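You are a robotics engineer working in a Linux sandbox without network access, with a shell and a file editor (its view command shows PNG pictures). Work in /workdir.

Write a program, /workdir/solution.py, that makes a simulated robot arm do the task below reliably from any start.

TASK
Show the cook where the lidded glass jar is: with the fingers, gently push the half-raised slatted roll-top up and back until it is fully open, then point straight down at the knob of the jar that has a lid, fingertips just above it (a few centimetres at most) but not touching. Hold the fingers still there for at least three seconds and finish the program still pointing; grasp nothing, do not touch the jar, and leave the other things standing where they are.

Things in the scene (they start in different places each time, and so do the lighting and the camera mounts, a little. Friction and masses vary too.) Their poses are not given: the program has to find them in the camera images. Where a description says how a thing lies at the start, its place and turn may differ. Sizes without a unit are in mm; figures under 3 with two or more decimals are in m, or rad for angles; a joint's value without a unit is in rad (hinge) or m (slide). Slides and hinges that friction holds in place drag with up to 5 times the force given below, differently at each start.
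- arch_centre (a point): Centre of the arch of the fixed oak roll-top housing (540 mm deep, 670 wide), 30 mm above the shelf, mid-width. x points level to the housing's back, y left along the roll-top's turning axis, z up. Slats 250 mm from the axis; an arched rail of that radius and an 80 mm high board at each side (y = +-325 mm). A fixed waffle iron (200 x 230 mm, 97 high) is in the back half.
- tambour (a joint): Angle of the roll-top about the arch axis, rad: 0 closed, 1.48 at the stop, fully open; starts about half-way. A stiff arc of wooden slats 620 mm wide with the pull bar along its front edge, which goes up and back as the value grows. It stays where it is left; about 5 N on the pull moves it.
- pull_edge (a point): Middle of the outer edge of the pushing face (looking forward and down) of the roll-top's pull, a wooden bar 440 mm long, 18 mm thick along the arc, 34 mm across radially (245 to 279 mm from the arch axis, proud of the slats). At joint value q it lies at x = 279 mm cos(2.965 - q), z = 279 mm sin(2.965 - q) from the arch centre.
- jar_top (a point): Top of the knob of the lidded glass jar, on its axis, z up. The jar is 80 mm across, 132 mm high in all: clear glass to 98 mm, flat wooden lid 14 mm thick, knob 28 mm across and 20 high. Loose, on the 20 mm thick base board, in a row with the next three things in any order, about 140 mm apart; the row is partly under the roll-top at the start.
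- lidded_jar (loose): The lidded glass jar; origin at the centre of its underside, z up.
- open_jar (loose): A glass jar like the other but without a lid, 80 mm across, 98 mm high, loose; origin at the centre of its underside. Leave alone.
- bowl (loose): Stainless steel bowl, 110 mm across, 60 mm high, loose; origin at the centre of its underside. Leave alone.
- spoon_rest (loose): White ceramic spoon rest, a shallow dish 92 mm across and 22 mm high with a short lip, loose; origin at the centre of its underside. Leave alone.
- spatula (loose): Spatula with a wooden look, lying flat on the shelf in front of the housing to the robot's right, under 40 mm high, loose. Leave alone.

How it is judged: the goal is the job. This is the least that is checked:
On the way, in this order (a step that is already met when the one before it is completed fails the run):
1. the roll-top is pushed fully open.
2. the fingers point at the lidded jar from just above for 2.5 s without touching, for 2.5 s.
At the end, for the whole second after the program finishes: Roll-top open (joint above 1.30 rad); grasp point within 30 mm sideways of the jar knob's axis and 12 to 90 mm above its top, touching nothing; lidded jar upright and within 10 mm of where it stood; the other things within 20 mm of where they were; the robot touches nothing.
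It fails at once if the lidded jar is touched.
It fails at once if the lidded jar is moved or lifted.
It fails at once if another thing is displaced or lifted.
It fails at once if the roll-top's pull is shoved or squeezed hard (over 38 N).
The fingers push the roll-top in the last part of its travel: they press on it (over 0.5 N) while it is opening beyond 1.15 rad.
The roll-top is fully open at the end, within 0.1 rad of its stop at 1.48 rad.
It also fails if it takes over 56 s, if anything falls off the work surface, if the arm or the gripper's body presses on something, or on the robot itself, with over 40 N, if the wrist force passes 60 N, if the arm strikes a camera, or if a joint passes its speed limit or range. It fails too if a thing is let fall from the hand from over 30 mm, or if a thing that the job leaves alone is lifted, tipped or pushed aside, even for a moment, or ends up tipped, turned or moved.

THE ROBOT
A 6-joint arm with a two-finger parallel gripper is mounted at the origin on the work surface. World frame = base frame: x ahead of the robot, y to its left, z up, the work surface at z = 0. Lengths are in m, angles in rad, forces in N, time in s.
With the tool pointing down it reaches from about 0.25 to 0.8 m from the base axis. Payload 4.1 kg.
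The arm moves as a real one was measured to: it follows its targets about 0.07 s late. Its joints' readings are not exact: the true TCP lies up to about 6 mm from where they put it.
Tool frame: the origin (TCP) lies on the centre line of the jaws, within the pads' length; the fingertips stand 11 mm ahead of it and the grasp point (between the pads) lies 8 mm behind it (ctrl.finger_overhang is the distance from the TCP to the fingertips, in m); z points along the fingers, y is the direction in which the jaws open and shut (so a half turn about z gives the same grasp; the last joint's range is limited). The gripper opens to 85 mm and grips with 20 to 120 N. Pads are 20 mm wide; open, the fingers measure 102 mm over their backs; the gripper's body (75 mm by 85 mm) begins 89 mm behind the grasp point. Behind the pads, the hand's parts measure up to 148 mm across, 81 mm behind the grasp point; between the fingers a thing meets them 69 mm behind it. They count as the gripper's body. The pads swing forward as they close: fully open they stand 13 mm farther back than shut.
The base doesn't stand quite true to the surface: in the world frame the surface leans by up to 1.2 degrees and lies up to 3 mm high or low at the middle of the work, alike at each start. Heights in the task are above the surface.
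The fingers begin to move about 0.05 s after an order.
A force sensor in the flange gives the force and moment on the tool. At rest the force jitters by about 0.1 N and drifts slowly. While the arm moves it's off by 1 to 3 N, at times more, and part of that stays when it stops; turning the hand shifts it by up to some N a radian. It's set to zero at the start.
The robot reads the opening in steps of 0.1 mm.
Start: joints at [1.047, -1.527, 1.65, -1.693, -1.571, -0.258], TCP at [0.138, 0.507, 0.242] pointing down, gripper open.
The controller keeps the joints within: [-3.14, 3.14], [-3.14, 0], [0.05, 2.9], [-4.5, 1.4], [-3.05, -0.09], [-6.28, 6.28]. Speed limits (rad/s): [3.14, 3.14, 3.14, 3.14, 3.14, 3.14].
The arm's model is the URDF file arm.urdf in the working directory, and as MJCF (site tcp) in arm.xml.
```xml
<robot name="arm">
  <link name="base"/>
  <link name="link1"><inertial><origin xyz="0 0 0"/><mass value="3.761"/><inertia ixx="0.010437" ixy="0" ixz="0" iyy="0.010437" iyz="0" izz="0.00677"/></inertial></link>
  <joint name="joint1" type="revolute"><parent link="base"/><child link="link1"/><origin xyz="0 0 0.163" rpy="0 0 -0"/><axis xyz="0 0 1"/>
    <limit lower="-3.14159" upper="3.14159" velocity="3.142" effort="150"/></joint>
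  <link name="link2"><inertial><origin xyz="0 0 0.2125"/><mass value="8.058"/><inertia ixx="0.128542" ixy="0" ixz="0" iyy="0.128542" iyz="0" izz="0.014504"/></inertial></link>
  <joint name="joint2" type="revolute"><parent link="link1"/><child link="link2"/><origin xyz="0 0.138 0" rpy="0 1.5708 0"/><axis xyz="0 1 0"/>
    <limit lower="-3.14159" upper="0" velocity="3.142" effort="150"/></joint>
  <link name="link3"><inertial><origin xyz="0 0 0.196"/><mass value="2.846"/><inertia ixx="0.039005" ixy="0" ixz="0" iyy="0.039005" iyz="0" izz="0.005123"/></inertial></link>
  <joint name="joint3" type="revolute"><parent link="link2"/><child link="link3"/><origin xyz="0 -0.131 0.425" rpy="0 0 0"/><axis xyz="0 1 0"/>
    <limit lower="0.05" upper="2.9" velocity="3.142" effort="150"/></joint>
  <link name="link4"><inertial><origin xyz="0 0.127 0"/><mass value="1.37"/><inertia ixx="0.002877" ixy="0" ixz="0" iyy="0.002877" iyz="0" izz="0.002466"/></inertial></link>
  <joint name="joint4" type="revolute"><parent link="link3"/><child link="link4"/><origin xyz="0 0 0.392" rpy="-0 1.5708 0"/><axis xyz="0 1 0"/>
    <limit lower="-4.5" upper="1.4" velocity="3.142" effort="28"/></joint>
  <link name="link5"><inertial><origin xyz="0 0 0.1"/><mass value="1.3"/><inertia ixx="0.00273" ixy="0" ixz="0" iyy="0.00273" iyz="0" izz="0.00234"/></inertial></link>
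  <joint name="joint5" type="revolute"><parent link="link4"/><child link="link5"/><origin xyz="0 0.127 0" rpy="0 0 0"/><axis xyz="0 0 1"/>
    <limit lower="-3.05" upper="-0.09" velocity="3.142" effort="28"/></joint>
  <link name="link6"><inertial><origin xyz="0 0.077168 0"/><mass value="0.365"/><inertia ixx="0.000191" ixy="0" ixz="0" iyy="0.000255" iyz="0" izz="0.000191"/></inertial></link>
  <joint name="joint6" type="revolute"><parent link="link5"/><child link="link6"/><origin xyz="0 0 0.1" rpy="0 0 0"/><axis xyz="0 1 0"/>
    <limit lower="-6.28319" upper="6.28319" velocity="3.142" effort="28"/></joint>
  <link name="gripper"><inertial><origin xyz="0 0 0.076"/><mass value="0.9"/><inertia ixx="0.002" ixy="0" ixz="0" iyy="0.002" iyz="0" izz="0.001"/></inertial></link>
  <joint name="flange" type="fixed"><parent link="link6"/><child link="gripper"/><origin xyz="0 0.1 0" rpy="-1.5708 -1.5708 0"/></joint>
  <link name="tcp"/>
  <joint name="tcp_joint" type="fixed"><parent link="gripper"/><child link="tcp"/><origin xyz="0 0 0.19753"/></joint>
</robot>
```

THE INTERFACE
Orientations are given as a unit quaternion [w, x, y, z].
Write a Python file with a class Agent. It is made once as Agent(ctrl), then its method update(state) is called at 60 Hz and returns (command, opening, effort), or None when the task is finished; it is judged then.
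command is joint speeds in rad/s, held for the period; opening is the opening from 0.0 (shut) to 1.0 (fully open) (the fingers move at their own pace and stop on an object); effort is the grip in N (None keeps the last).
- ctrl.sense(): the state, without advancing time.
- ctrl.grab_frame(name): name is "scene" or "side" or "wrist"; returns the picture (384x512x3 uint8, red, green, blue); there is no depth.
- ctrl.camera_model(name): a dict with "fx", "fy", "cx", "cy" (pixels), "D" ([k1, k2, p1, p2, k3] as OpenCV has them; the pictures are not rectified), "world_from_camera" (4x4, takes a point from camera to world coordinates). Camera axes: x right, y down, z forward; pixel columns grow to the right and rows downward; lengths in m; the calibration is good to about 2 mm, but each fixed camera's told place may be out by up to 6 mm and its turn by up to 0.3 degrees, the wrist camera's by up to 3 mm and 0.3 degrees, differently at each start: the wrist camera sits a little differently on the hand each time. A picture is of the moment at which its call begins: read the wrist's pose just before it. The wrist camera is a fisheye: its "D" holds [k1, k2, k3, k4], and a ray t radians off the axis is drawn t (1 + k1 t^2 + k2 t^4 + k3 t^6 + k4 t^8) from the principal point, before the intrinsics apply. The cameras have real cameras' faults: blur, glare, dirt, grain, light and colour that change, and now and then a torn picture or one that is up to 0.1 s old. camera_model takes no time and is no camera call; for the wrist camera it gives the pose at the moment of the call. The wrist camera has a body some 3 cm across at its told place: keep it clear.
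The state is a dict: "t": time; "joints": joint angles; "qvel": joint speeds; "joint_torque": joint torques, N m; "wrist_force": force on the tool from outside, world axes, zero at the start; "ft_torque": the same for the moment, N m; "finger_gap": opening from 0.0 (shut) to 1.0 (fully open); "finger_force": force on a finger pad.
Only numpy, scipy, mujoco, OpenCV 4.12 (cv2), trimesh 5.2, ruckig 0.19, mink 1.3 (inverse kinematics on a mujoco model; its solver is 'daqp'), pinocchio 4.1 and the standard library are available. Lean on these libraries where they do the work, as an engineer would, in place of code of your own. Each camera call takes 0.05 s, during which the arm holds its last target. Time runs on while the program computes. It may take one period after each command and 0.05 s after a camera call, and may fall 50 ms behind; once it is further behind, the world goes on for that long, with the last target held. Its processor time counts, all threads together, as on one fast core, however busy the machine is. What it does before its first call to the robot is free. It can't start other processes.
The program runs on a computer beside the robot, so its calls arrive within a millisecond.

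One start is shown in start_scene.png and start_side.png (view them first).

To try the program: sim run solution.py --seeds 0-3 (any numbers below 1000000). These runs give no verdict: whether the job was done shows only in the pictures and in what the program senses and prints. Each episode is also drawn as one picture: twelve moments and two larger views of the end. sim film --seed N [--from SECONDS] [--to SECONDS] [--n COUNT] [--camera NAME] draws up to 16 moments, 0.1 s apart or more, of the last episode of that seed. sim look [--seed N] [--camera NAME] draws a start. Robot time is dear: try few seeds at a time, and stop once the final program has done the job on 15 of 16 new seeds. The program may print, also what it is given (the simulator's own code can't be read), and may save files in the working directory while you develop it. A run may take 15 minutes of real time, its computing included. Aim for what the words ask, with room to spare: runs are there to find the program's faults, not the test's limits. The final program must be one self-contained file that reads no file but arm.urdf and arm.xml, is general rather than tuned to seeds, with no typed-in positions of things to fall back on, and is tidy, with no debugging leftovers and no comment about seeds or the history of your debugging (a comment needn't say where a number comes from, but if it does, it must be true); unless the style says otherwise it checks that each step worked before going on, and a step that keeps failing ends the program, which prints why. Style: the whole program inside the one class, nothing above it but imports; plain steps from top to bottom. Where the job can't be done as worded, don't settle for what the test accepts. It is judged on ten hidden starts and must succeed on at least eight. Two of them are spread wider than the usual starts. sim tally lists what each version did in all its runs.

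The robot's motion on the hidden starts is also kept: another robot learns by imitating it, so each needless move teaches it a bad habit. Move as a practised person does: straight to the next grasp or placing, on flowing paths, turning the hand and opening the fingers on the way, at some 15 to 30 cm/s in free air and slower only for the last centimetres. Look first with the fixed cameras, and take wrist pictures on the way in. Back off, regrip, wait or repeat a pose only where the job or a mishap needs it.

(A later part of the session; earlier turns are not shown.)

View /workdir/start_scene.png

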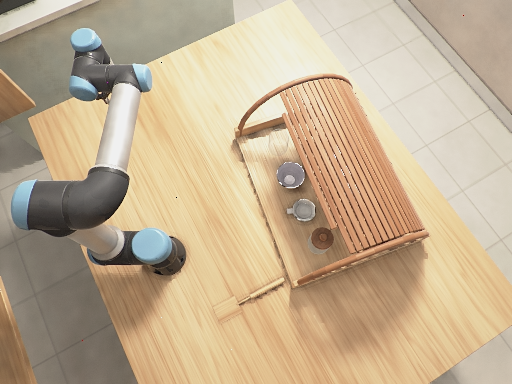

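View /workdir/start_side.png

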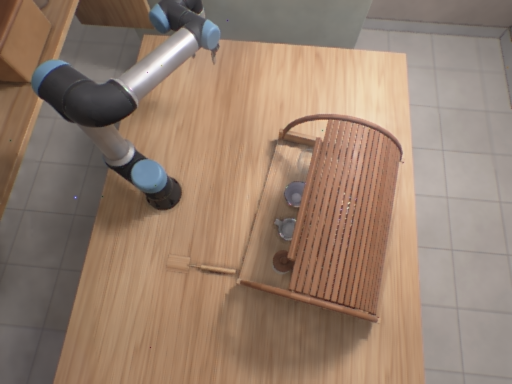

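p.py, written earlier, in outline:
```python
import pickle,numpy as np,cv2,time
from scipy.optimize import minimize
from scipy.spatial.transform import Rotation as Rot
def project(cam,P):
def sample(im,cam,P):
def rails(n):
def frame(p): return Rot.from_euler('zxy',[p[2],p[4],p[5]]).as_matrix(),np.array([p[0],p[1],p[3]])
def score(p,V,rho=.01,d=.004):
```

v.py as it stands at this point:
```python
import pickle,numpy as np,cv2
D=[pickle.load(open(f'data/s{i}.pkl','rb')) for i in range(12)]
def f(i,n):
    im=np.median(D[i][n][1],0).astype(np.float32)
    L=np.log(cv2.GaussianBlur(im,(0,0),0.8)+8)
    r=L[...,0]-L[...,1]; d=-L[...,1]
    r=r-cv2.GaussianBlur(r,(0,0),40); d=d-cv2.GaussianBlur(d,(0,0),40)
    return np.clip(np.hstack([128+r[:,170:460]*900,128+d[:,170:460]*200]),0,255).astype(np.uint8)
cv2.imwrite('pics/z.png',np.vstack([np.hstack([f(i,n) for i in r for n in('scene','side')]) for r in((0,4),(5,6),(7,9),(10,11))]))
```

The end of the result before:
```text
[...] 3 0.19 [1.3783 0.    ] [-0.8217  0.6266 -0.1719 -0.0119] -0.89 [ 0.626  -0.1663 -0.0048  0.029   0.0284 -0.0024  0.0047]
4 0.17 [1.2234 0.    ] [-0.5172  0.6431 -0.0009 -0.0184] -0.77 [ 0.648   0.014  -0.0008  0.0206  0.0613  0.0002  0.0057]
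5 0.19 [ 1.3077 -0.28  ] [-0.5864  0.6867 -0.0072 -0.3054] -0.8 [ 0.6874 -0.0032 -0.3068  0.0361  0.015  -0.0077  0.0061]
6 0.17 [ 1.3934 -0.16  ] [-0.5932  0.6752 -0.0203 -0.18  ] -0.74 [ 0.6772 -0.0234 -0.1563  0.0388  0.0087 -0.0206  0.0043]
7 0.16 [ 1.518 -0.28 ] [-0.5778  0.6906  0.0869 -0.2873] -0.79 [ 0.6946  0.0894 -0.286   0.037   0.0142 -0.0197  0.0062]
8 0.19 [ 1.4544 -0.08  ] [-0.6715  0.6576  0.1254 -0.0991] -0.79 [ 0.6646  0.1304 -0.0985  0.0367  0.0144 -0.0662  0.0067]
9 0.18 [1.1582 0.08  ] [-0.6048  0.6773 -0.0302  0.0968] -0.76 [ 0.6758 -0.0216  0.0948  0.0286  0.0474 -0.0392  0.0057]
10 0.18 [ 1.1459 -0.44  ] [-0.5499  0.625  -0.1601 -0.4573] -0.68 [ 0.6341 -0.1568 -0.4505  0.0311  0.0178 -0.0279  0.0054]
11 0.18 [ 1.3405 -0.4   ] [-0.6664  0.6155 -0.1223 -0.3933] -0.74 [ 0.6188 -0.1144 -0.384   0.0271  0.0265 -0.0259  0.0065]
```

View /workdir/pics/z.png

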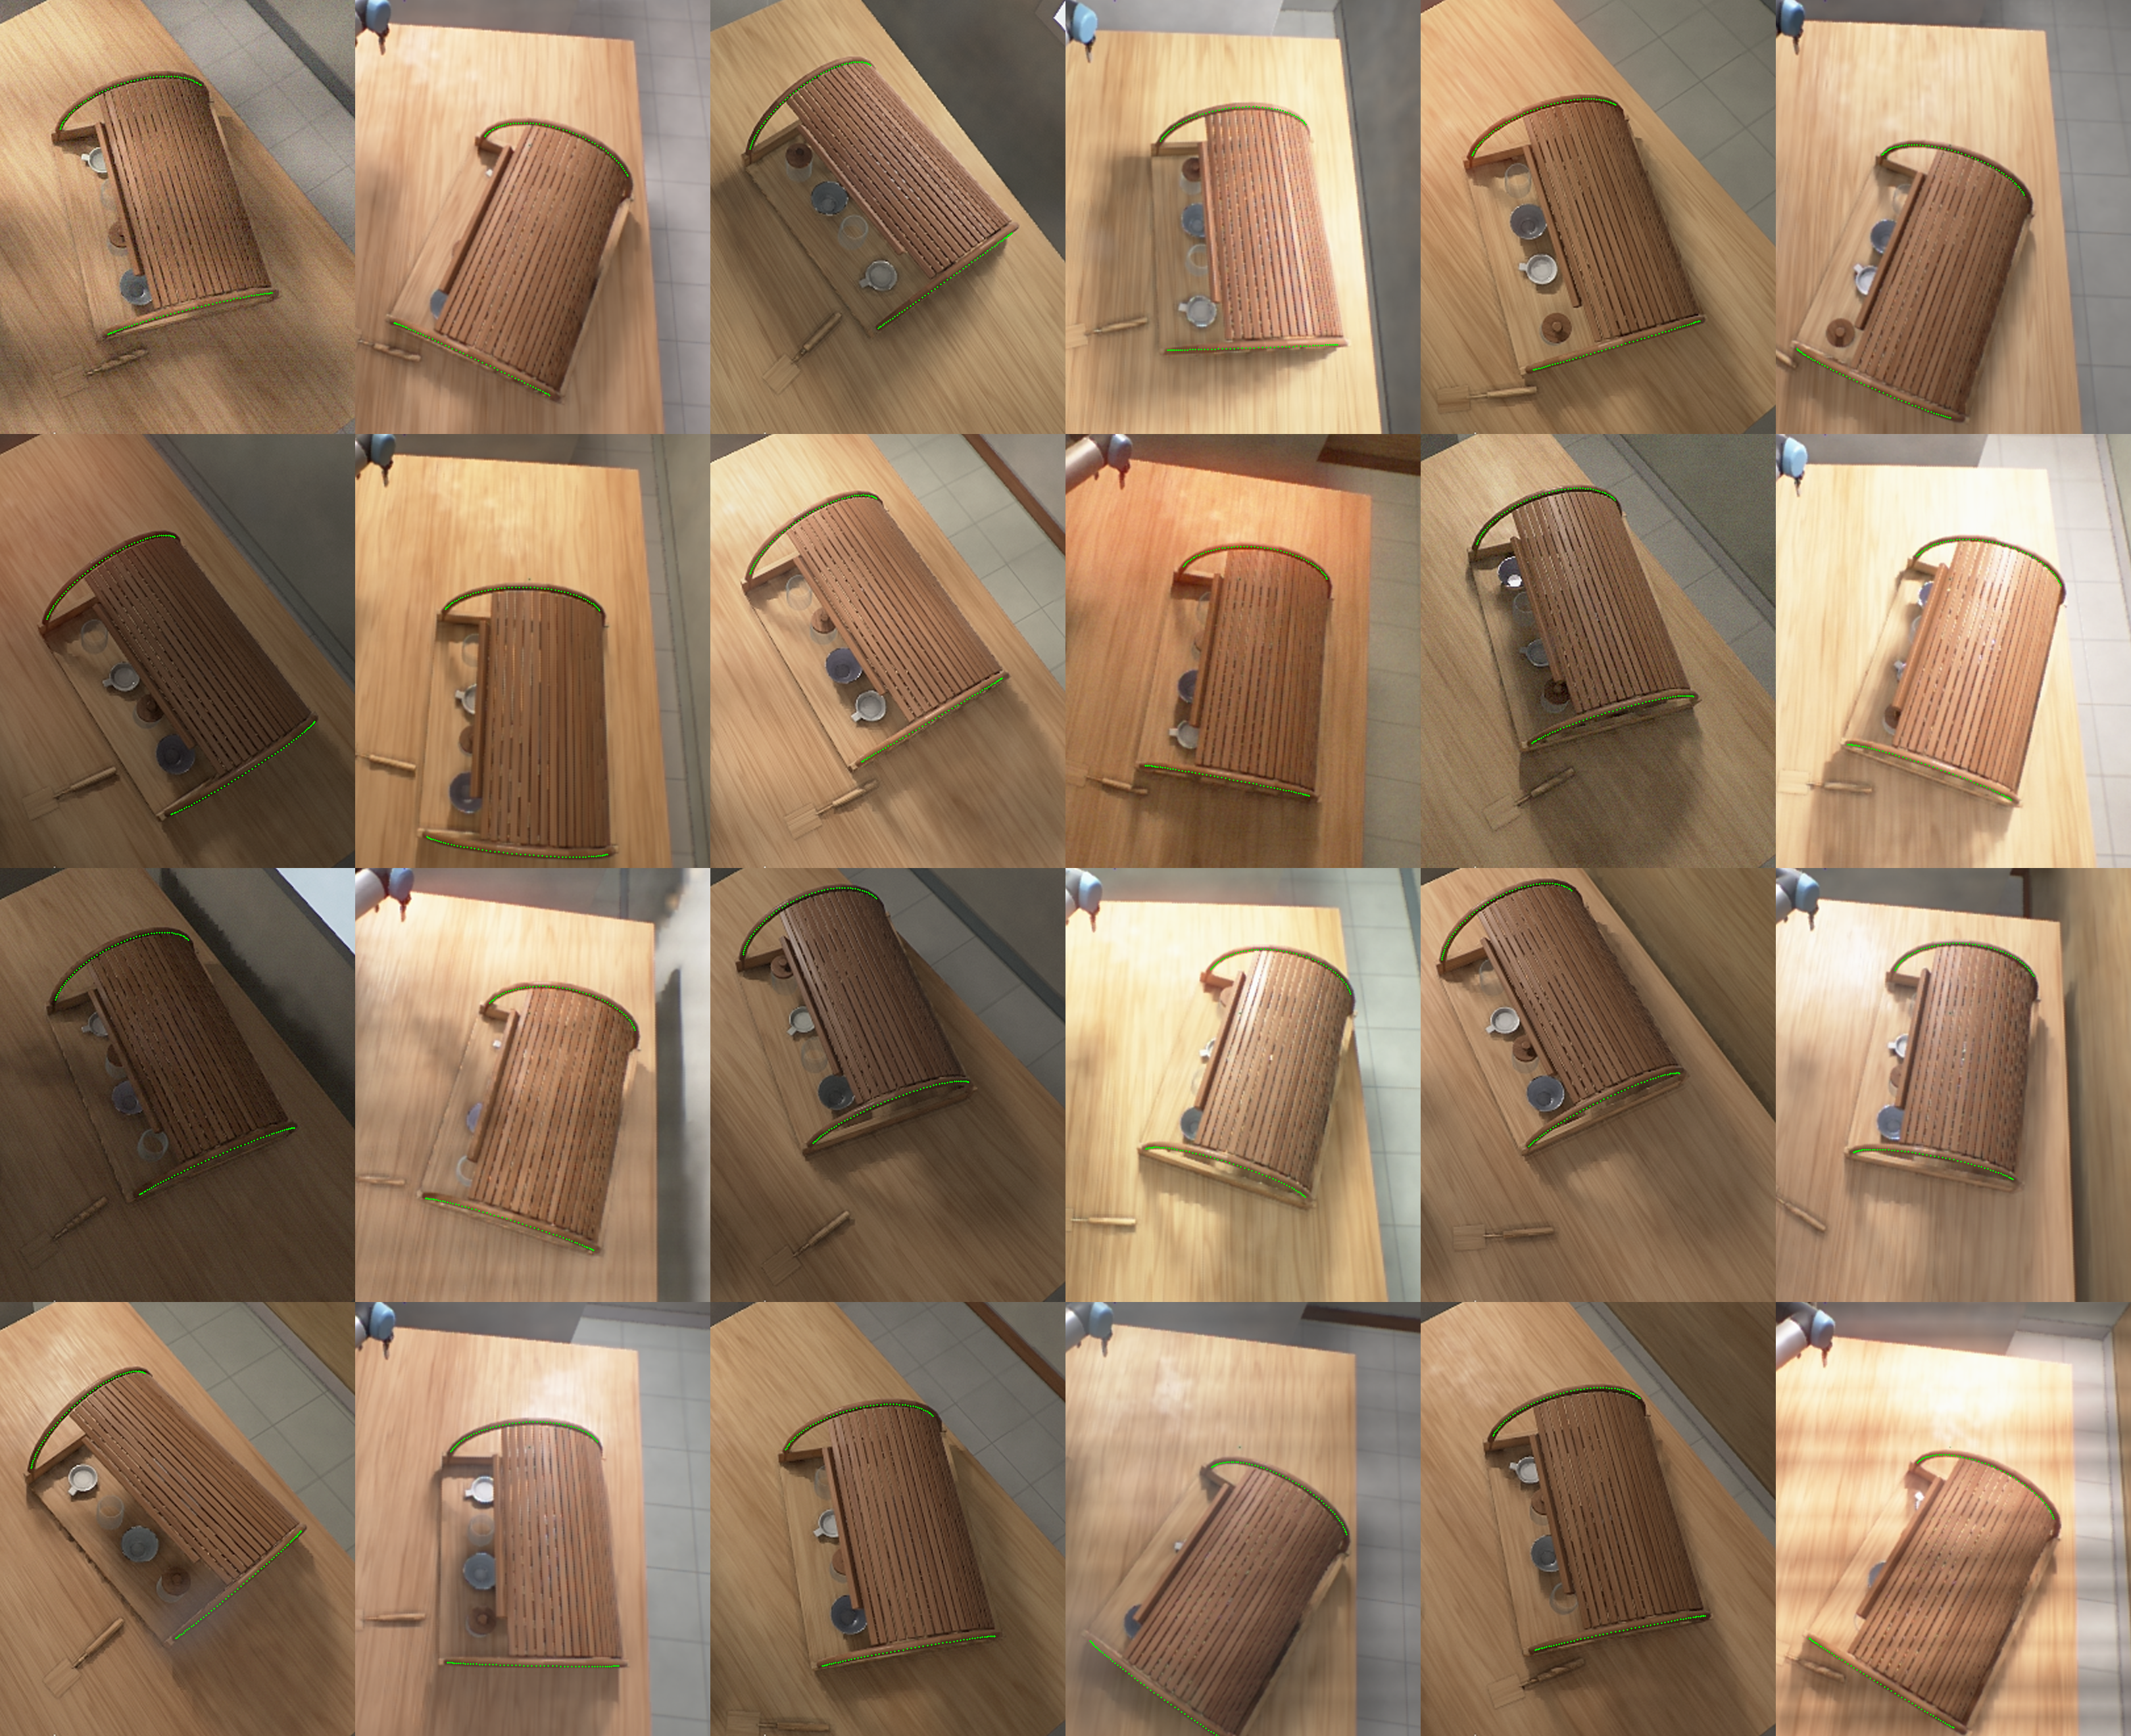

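```bash
cd /workdir; cat > v.py <<'E'
from p import *
F=np.load('data/fit.npy');rows=[]
P0,T0=rails(220)
for i in range(12):
    D=pickle.load(open(f'data/s{i}.pkl','rb'));R,t=frame(F[i]);P=P0@R.T+t;T=T0@R.T;row=[]
    for nm in('scene','side'):
        cam=D[nm][0];im=np.median(D[nm][1],0).astype(np.float32)
        n=np.cross(T,P-cam['world_from_camera'][:3,3]);n/=np.linalg.norm(n,axis=1)[:,None]
        W=P+np.arange(-.035,.0351,.001)[:,None,None]*n
        v=np.stack([sample(im[...,k].copy(),cam,W) for k in range(3)],-1);v*=130/v.mean();v[35,::10]=(0,255,0);v[0]=0;v[[25,45],::20]=(0,0,255);row.append(v)
    rows.append(np.hstack(row))
cv2.imwrite('pics/z.png',cv2.resize(np.clip(np.vstack(rows),0,255).astype(np.uint8),None,fx=2,fy=2)[...,::-1])
E
python v.py
```

View /workdir/pics/z.png

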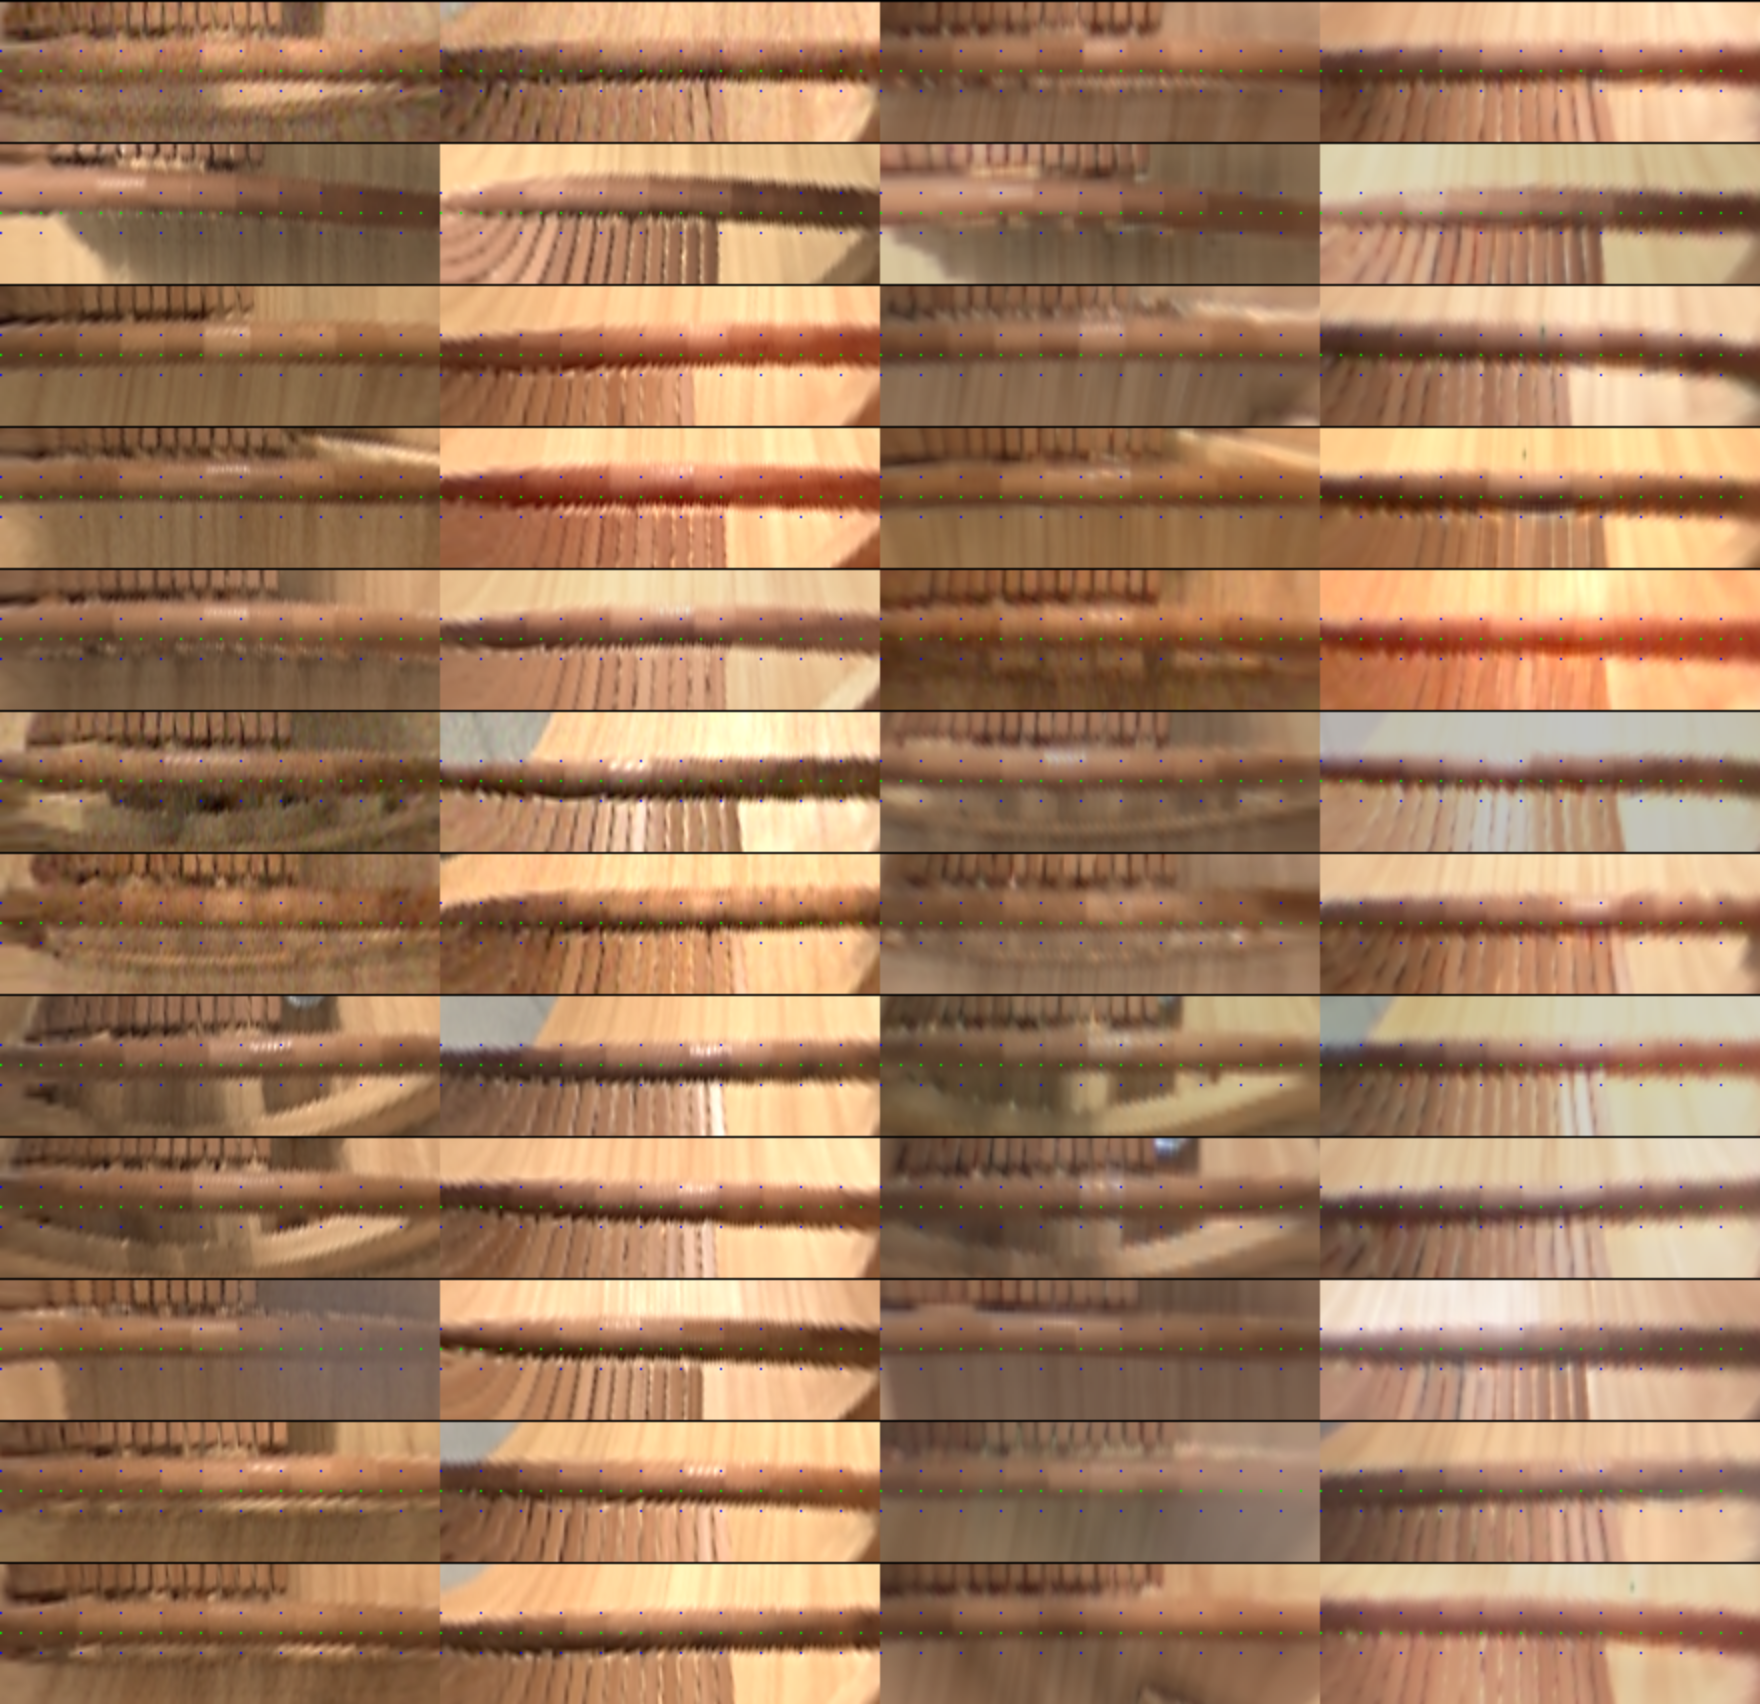

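```bash
cd /workdir; cat > p2.py <<'E'
from p import *
def wood(im):
    L=np.log(cv2.GaussianBlur(im.astype(np.float32),(0,0),.7)+8)
    return 2*L[...,0]-3*L[...,1]
def outline(eye,q,rho=.01,dl=.05):
    # points on silhouette, outward normals, weights (housing frame)
    P,T=P0,T0
    n=np.cross(T,P-eye);n/=np.linalg.norm(n,axis=1)[:,None];n*=np.sign(n[:,1:2]*P[:,1:2])
    f=2.965-q;free=(np.arctan2(P[:,2],P[:,0])>2.2)*1.
    e=lambda a:np.array([np.cos(a),0,np.sin(a)]);face=e(f+np.pi/2)
    Ps=[P+rho*n,P-rho*n];N=[n,-n];W=[np.ones(len(P)),free]
    for c,ys in((e(f)*(.245 if eye@face>0 else .279),np.linspace(-.215,.215,44)),(.25*e(f-dl),np.r_[np.linspace(-.305,-.25,8),np.linspace(.25,.305,8)])):
        m=np.cross([0,1,0],c-eye);m/=np.linalg.norm(m);m*=np.sign(m@face)
        Ps.append(c+ys[:,None]*[0,1,0]);N.append(np.tile(m,(len(ys),1)));W.append(np.ones(len(ys)))
    return np.vstack(Ps),np.vstack(N),np.hstack(W)
def score2(p,q,V,d=.003,**k):
    R,t=frame(p);s=0
    for cam,w in V:
        P,N,W=outline((cam['world_from_camera'][:3,3]-t)@R,q,**k)
        v=sample(w,cam,np.stack([P-d*N,P+d*N])@R.T+t)
        s+=np.tanh((v[0]-v[1])/.3)@W/W.sum()
    return s/len(V)
def nm(f,x,st):
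    x=np.array(x,float)
    for _ in range(2):
        r=minimize(lambda p:-f(p),x,method='Nelder-Mead',options=dict(initial_simplex=x+np.r_[np.zeros((1,len(x))),np.diag(st)],xatol=2e-4,fatol=2e-4));x=r.x
    return -r.fun,r.x
if __name__=='__main__':
  ims=[];res=[]
  for i in range(12):
    D=pickle.load(open(f'data/s{i}.pkl','rb'))
    V=[(D[n][0],wood(np.median(D[n][1],0))) for n in('scene','side')]
    c,o=fit(V);p=[*o[1:],.03,0,0]
    qs=np.arange(.3,1.2,.015);q=qs[np.argmax([score2(p,q,V,d=.008) for q in qs])]
    s,x=nm(lambda x:score2([*x[:3],.03,0,0],x[3],V,d=.007),[*p[:3],q],[.005,.005,.015,.02])
    s,x=nm(lambda x:score2([*x[:3],.03,0,0],x[3],V),x,[.003,.003,.01,.01])
    s2,y=nm(lambda x:score2(x[:6],x[6],V,rho=x[7],dl=x[8]),[*x[:3],.03,0,0,x[3],.01,.05],[.003,.003,.01,.004,.01,.01,.01,.001,.02])
    print(i,round(s,2),x,round(s2,2),y);res.append(y)
  print(np.mean(res,0),np.std(res,0))
E
python p2.py
```

```text
0 0.82 [ 0.6227 -0.067  -0.3543  0.9012] 0.86 [ 0.6265 -0.0622 -0.3502  0.0257  0.0255 -0.0191  0.8938  0.0082  0.0682]
1 0.7 [ 0.6735 -0.0027  0.0858  0.9708] 0.8 [ 0.6736 -0.0012  0.0876  0.0336  0.0114 -0.0055  0.9666  0.0098  0.0737]
2 0.8 [ 0.5848 -0.1491 -0.3484  1.0257] 0.82 [ 0.5881 -0.1459 -0.3477  0.0259  0.0186 -0.0159  1.0289  0.0097  0.0551]
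3 0.82 [ 0.6279 -0.1652 -0.0015  0.9074] 0.85 [ 0.6278 -0.1626  0.0012  0.0206  0.0235 -0.0013  0.9145  0.0091  0.059 ]
4 0.67 [ 0.6447  0.0041 -0.0026  0.9254] 0.75 [ 0.6463  0.0129  0.0022  0.0211  0.045  -0.0145  0.9395  0.0073  0.0688]
5 0.66 [ 0.6872 -0.002  -0.3057  0.7889] 0.75 [ 0.6901  0.0039 -0.3055  0.0254  0.0268 -0.0346  0.8071  0.0067  0.0707]
6 0.79 [ 0.674  -0.0177 -0.1525  0.835 ] 0.84 [ 0.676  -0.0164 -0.1528  0.0355  0.0033 -0.026   0.8439  0.0108  0.0649]
7 0.78 [ 0.6927  0.0914 -0.2834  0.9201] 0.85 [ 0.6976  0.0952 -0.2824  0.03    0.0206 -0.0343  0.9267  0.0068  0.0666]
8 0.72 [ 0.6585  0.1304 -0.095   0.9137] 0.82 [ 0.6602  0.1205 -0.1011  0.0517 -0.0037  0.0044  0.8869  0.0062  0.0672]
9 0.64 [ 0.677  -0.0252  0.0962  0.9908] 0.73 [ 0.6747 -0.0237  0.096   0.0351  0.0237 -0.003   0.9959  0.0075  0.0791]
10 0.69 [ 0.6269 -0.154  -0.4533  0.8926] 0.73 [ 0.6325 -0.1543 -0.4542  0.035   0.0154 -0.0167  0.8795  0.0082  0.0504]
11 0.77 [ 0.6157 -0.1163 -0.3893  0.8705] 0.79 [ 0.6166 -0.1154 -0.3899  0.0317  0.0103 -0.0057  0.8718  0.0089  0.0132]
[ 0.6508 -0.0374 -0.1831  0.031   0.0184 -0.0143  0.9129  0.0083  0.0614] [0.0318 0.0897 0.1878 0.0081 0.012  0.0122 0.0605 0.0014 0.0164]
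```

```bash
cd /workdir; cat > solution.py <<'E'
import cv2
import mink
import mujoco
import numpy as np
import ruckig
from scipy.interpolate import BPoly
from scipy.optimize import minimize
from scipy.spatial.transform import Rotation, Slerp


class Agent:
    """Pushes the roll-top open, then points down at the knob of the lidded jar.

    The housing frame has its origin at the arch centre: x back, y left, z up.
    """

    DT = 1 / 60
    FINGERS_TOGETHER = 0.03
    PAD_HALF_WIDTH = 0.010

    ARCH_HEIGHT = 0.030
    ARCH_RADIUS = 0.250
    RAIL_Y = 0.325
    RAIL_HALF_WIDTH = 0.009
    PULL_INNER, PULL_OUTER = 0.245, 0.279
    PULL_CLOSED_ANGLE = 2.965
    STOP = 1.48
    LID_RADIUS, LID_Z = 0.040, 0.102
    KNOB_RADIUS, KNOB_Z = 0.014, 0.122

    PUSH_RADIUS = 0.256
    POINT_GAP = 0.022
    FREE_SPEED, PUSH_SPEED, TOUCH_SPEED, STOP_SPEED = 0.27, 0.09, 0.03, 0.015
    FORCE_LIMIT = 32.0

    class Failure(Exception):
        """A step did not work."""

    def __init__(self, ctrl):
        self.ctrl = ctrl
        model = mujoco.MjModel.from_xml_path("arm.xml")
        self.arm = mink.Configuration(model)
        self.tcp_task = mink.FrameTask("tcp", "site", position_cost=1.0, orientation_cost=0.3)
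        self.limits = [mink.ConfigurationLimit(model),
                       mink.VelocityLimit(model, {f"joint{i}": 2.0 for i in range(1, 7)})]
        self.state = None
        self.centre = self.axes = None
        self.steps = self.job()

    def update(self, state):
        self.state = state
        try:
            return next(self.steps), self.FINGERS_TOGETHER, 20.0
        except StopIteration:
            return None
        except self.Failure as reason:
            print(f"Stopped: {reason}")
            return None

    def job(self):
        self.arm.update(np.array(self.state["joints"]))
        views = [self.look("scene", 3), self.look("side", 3)]
        opening = self.find_housing(views)
        yield from self.approach_pull(opening)
        yield from self.push_open(opening)
        p, r = self.tcp()
        end = self.to_world([-0.17, 0, self.KNOB_Z + 0.06])
        yield from self.glide([p, p - 0.1 * self.axes[:, 0], end + [0, 0, .07], end], self.hand_axes(0), 0, lambda left: None)

    def approach_pull(self, opening):
        start, _ = self.tcp()
        end, axes = self.push_pose(opening - 0.08, self.PUSH_RADIUS)
        lead_in = end - 0.18 * self.axes[:, 0]
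        marks = [0.3, 0.2, 0.13, 0.07, 0.02]
        def on_the_way(left):
            if marks and left < marks[0]:
                marks.pop(0)
                self.look("wrist")
        yield from self.glide([start, (start + lead_in) / 2, lead_in, end], axes, self.TOUCH_SPEED, on_the_way)

    def push_open(self, opening):
        angle, radius, speed = opening - 0.08, self.PUSH_RADIUS, self.TOUCH_SPEED
        zero = np.array(self.state["wrist_force"])
        pushes = []
        while True:
            force = (zero - self.state["wrist_force"]) @ self.axes
            outward, onward = self.arc_directions(angle)
            push = force @ onward
            if pushes or push > 2.5:
                pushes.append(push)
            left = (self.STOP - angle) * radius
            if left < 0.022 and len(pushes) > 30 and push > np.median(pushes[-30:]) + 5.0:
                return angle
            if np.linalg.norm(force) > self.FORCE_LIMIT or left < -0.025:
                return angle
            wanted = self.PUSH_SPEED if pushes else self.TOUCH_SPEED
            wanted = min(wanted, np.sqrt(self.STOP_SPEED ** 2 + 2 * 0.15 * max(left - 0.012, 0)))
            speed = min(wanted, speed + 0.2 * self.DT)
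            angle += speed * self.DT / radius
            yield self.track(*self.push_pose(angle, radius))

    # ---- Motion

    def tcp(self):
        pose = self.arm.get_transform_frame_to_world("tcp", "site")
        return pose.translation(), pose.rotation().as_matrix()

    def track(self, position, axes):
        self.tcp_task.set_target(mink.SE3.from_rotation_and_translation(mink.SO3.from_matrix(axes), position))
        speeds = mink.solve_ik(self.arm, [self.tcp_task], self.DT, "daqp", damping=1e-8, limits=self.limits)
        self.arm.integrate_inplace(speeds, self.DT)
        return speeds

    def glide(self, controls, end_axes, end_speed, on_the_way):
        curve = BPoly(np.array(controls)[:, None], [0, 1])
        knots = np.linspace(0, 1, 200)
        lengths = np.r_[0, np.linalg.norm(np.diff(curve(knots), axis=0), axis=1).cumsum()]
        turn = Slerp([0, 1], Rotation.from_matrix([self.tcp()[1], end_axes]))
        timing, profile = ruckig.InputParameter(1), ruckig.Trajectory(1)
        timing.target_position, timing.target_velocity = [lengths[-1]], [end_speed]
        timing.max_velocity, timing.max_acceleration, timing.max_jerk = [self.FREE_SPEED], [0.6], [4.0]
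        ruckig.Ruckig(1).calculate(timing, profile)
        for t in np.arange(self.DT, profile.duration + self.DT / 2, self.DT):
            done = profile.at_time(t)[0][0]
            share = min(done / lengths[-1], 1.0)
            on_the_way(lengths[-1] - done)
            yield self.track(curve(np.interp(done, lengths, knots)), turn(min(1,share * share * (3 - 2 * share))).as_matrix())

    def to_world(self, points):
        return np.asarray(points) @ self.axes.T + self.centre

    def arc_directions(self, opening):
        a = self.PULL_CLOSED_ANGLE - opening
        return np.array([np.cos(a), 0, np.sin(a)]), np.array([np.sin(a), 0, -np.cos(a)])

    def hand_axes(self, tilt):
        s, c = np.sin(tilt), np.cos(tilt)
        return self.axes @ np.array([[SX*c, 0, s], [0, -SX, 0], [SX*s, 0, -c]])

    def push_pose(self, opening, radius):
        tilt = 0.09 + 0.55 * np.tanh((self.STOP - opening) / 0.6)
        axes = self.hand_axes(tilt)
        tip = self.to_world(radius * self.arc_directions(opening)[0])
        return tip - axes @ [SX*self.PAD_HALF_WIDTH, 0, self.ctrl.finger_overhang], axes

    # ---- Vision

    def look(self, name, count=1):
        camera = self.ctrl.camera_model(name)
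        frames = [self.ctrl.grab_frame(name) for _ in range(count)]
        picture = np.median(frames, axis=0) if count > 1 else frames[0]
        log = np.log(cv2.GaussianBlur(picture.astype(np.float32), (0, 0), 0.7) + 8)
        return dict(camera, wood=2 * log[..., 0] - 3 * log[..., 1])

    @staticmethod
    def sample(view, layer, points):
        pose = np.asarray(view["world_from_camera"], np.float32)
        x, y, z = np.moveaxis((points.astype(np.float32) - pose[:3, 3]) @ pose[:3, :3], -1, 0)
        k = [float(value) for value in view["D"]]
        if len(k) == 4:
            r = np.hypot(x, y) + 1e-9
            t = np.arctan2(r, z)
            s = t * t
            scale = t * (1 + s * (k[0] + s * (k[1] + s * (k[2] + s * k[3])))) / r
            u, v = x * scale, y * scale
        else:
            x, y = x / z, y / z
            s = x * x + y * y
            scale = 1 + s * (k[0] + s * (k[1] + s * k[4])) + 2 * (k[2] * y + k[3] * x)
            u, v = x * scale + k[3] * s, y * scale + k[2] * s
        u, v = np.float32(view["fx"] * u + view["cx"]), np.float32(view["fy"] * v + view["cy"])
        rows = (-1, u.shape[-1])
        return cv2.remap(view[layer], u.reshape(rows), v.reshape(rows), cv2.INTER_LINEAR,
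                         borderMode=cv2.BORDER_REPLICATE).reshape(u.shape)

    def rails(self, count):
        a = np.tile(np.linspace(0.6, 2.85, count), 2)
        y = np.repeat([-self.RAIL_Y, self.RAIL_Y], count)
        return (np.c_[self.ARCH_RADIUS * np.cos(a), y, self.ARCH_RADIUS * np.sin(a)],
                np.c_[-np.sin(a), 0 * y, np.cos(a)])

    def rail_outline(self, eye):
        points, tangents = self.rails(50)
        normals = np.cross(tangents, points - eye)
        normals *= np.sign(normals[:, 1:2] * points[:, 1:2]) / np.linalg.norm(normals, axis=1, keepdims=True)
        bare = points[:, 0] < -0.15
        points, normals = np.r_[points, points[bare]], np.r_[normals, -normals[bare]]
        return points + self.RAIL_HALF_WIDTH * normals, normals

    def front_outline(self, eye, opening):
        outward, onward = self.arc_directions(opening)
        pull = outward * (self.PULL_INNER if eye @ onward < 0 else self.PULL_OUTER)
        slat = self.arc_directions(opening + 0.06)[0] * self.ARCH_RADIUS
        ends = np.linspace(0.25, 0.305, 8)
        points = np.r_[pull + np.outer(np.linspace(-0.215, 0.215, 44), [0, 1, 0]),
                       slat + np.outer(np.r_[-ends, ends], [0, 1, 0])]
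        normals = np.cross([0, 1, 0], points - eye)
        return points, normals / np.linalg.norm(normals, axis=1, keepdims=True)

    def outline_match(self, views, place, outline):
        centre = np.array([place[0], place[1], self.ARCH_HEIGHT])
        axes = Rotation.from_euler("z", place[2]).as_matrix()
        matches = []
        for view in views:
            points, normals = outline((view["world_from_camera"][:3, 3] - centre) @ axes)
            probes = points + np.multiply.outer([-0.007, -0.003, 0.007, 0.003], normals)
            wood = self.sample(view, "wood", probes @ axes.T + centre)
            matches.append(np.tanh((wood[:2] - wood[2:]) / 0.3).mean())
        return np.mean(matches)

    def find_opening(self, views, place):
        openings = np.arange(0.2, 1.6, 0.015)
        matches = [self.outline_match(views, place, lambda eye: self.front_outline(eye, q)) for q in openings]
        return openings[np.argmax(matches)]

    def find_housing(self, views):
        for view in views:
            plain = cv2.morphologyEx(view["wood"], cv2.MORPH_OPEN, np.ones((3, 3)))
            ridges = cv2.morphologyEx(plain, cv2.MORPH_TOPHAT, np.ones((11, 11)))
            view["ridges"] = cv2.GaussianBlur(np.tanh(ridges / 0.3), (0, 0), 1.5)
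        grid = np.stack(np.meshgrid(np.arange(0.4, 0.95, 0.015), np.arange(-0.45, 0.45, 0.015),
                                    self.ARCH_HEIGHT), -1).reshape(-1, 1, 3)
        guesses = []
        for yaw in np.arange(-1.0, 0.8, 0.04):
            points = grid + Rotation.from_euler("z", yaw).apply(self.rails(12)[0])
            votes = sum(self.sample(view, "ridges", points).mean(1) for view in views)
            guesses.append((votes.max(), *grid[votes.argmax(), 0, :2], yaw))

        def misfit(x):
            return -(0.7 * self.outline_match(views, x, self.rail_outline)
                     + 0.3 * self.outline_match(views, x, lambda eye: self.front_outline(eye, x[3])))

        fits = []
        for _, *place in sorted(guesses)[-3:]:
            x = np.r_[place, self.find_opening(views, place)]
            simplex = x + np.r_[np.zeros((1, 4)), np.diag([0.006, 0.006, 0.02, 0.02])]
            fits.append(minimize(misfit, x, method="Nelder-Mead",
                                 options=dict(initial_simplex=simplex, xatol=5e-4, fatol=1e-3)))
        best = min(fits, key=lambda fit: fit.fun)
        print(best.x, best.fun)
        self.centre = np.array([*best.x[:2], self.ARCH_HEIGHT])
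        self.axes = Rotation.from_euler("z", best.x[2]).as_matrix()
        return best.x[3]
E
python - <<'E'
import mujoco,numpy as np,pickle
m=mujoco.MjModel.from_xml_path('arm.xml');d=mujoco.MjData(m);D=pickle.load(open('data/s0.pkl','rb'));d.qpos[:]=D['st']['joints'];mujoco.mj_forward(m,d)
R=d.site_xmat[0].reshape(3,3);print(R,(D['wrist'][0]['world_from_camera'][:3,3]-d.site_xpos[0])@R)
E
cat > tail.py <<'E'

import pickle as _pk
_Base=Agent
class _C:
    def __init__(s,c): s.c=c;s.pics=[];s.finger_overhang=c.finger_overhang
    def sense(s): return s.c.sense()
    def camera_model(s,n): return s.c.camera_model(n)
    def grab_frame(s,n):
        m=s.c.camera_model(n);t=s.c.sense()['t'];f=s.c.grab_frame(n);s.pics.append((n,t,m,f));return f
class Agent(_Base):
    def __init__(s,c):
        super().__init__(_C(c));s.log=[]
    def update(s,st):
        r=super().update(st);s.log.append((st,s.arm.q.copy()))
        if r is None:
            k=int(abs(s.ctrl.camera_model('scene')['world_from_camera'][0][3])*1e7)
            for n in('scene','side','wrist'): s.ctrl.grab_frame(n)
            _pk.dump(dict(log=s.log,pics=s.ctrl.pics,centre=s.centre,axes=s.axes),open('data/r_%d.pkl'%k,'wb'));print('KEY',k)
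        return r
E
cat > go.sh <<'E'
cat solution.py tail.py > dev.py; sim run dev.py --seeds $1 | tee last.txt
awk '/^seed/{s=$2;sub(":","",s)} /KEY/{system("mv data/r_"$2".pkl data/run"s".pkl")}' last.txt
E
```

```text
[[ 2.62674167e-01  9.64884594e-01 -4.91414036e-05]
 [ 9.64884589e-01 -2.62674170e-01 -9.94971974e-05]
 [-1.08911490e-04 -2.12804396e-05 -9.99999994e-01]] [ 7.49648440e-02  8.17255915e-05 -1.77222580e-01]
```

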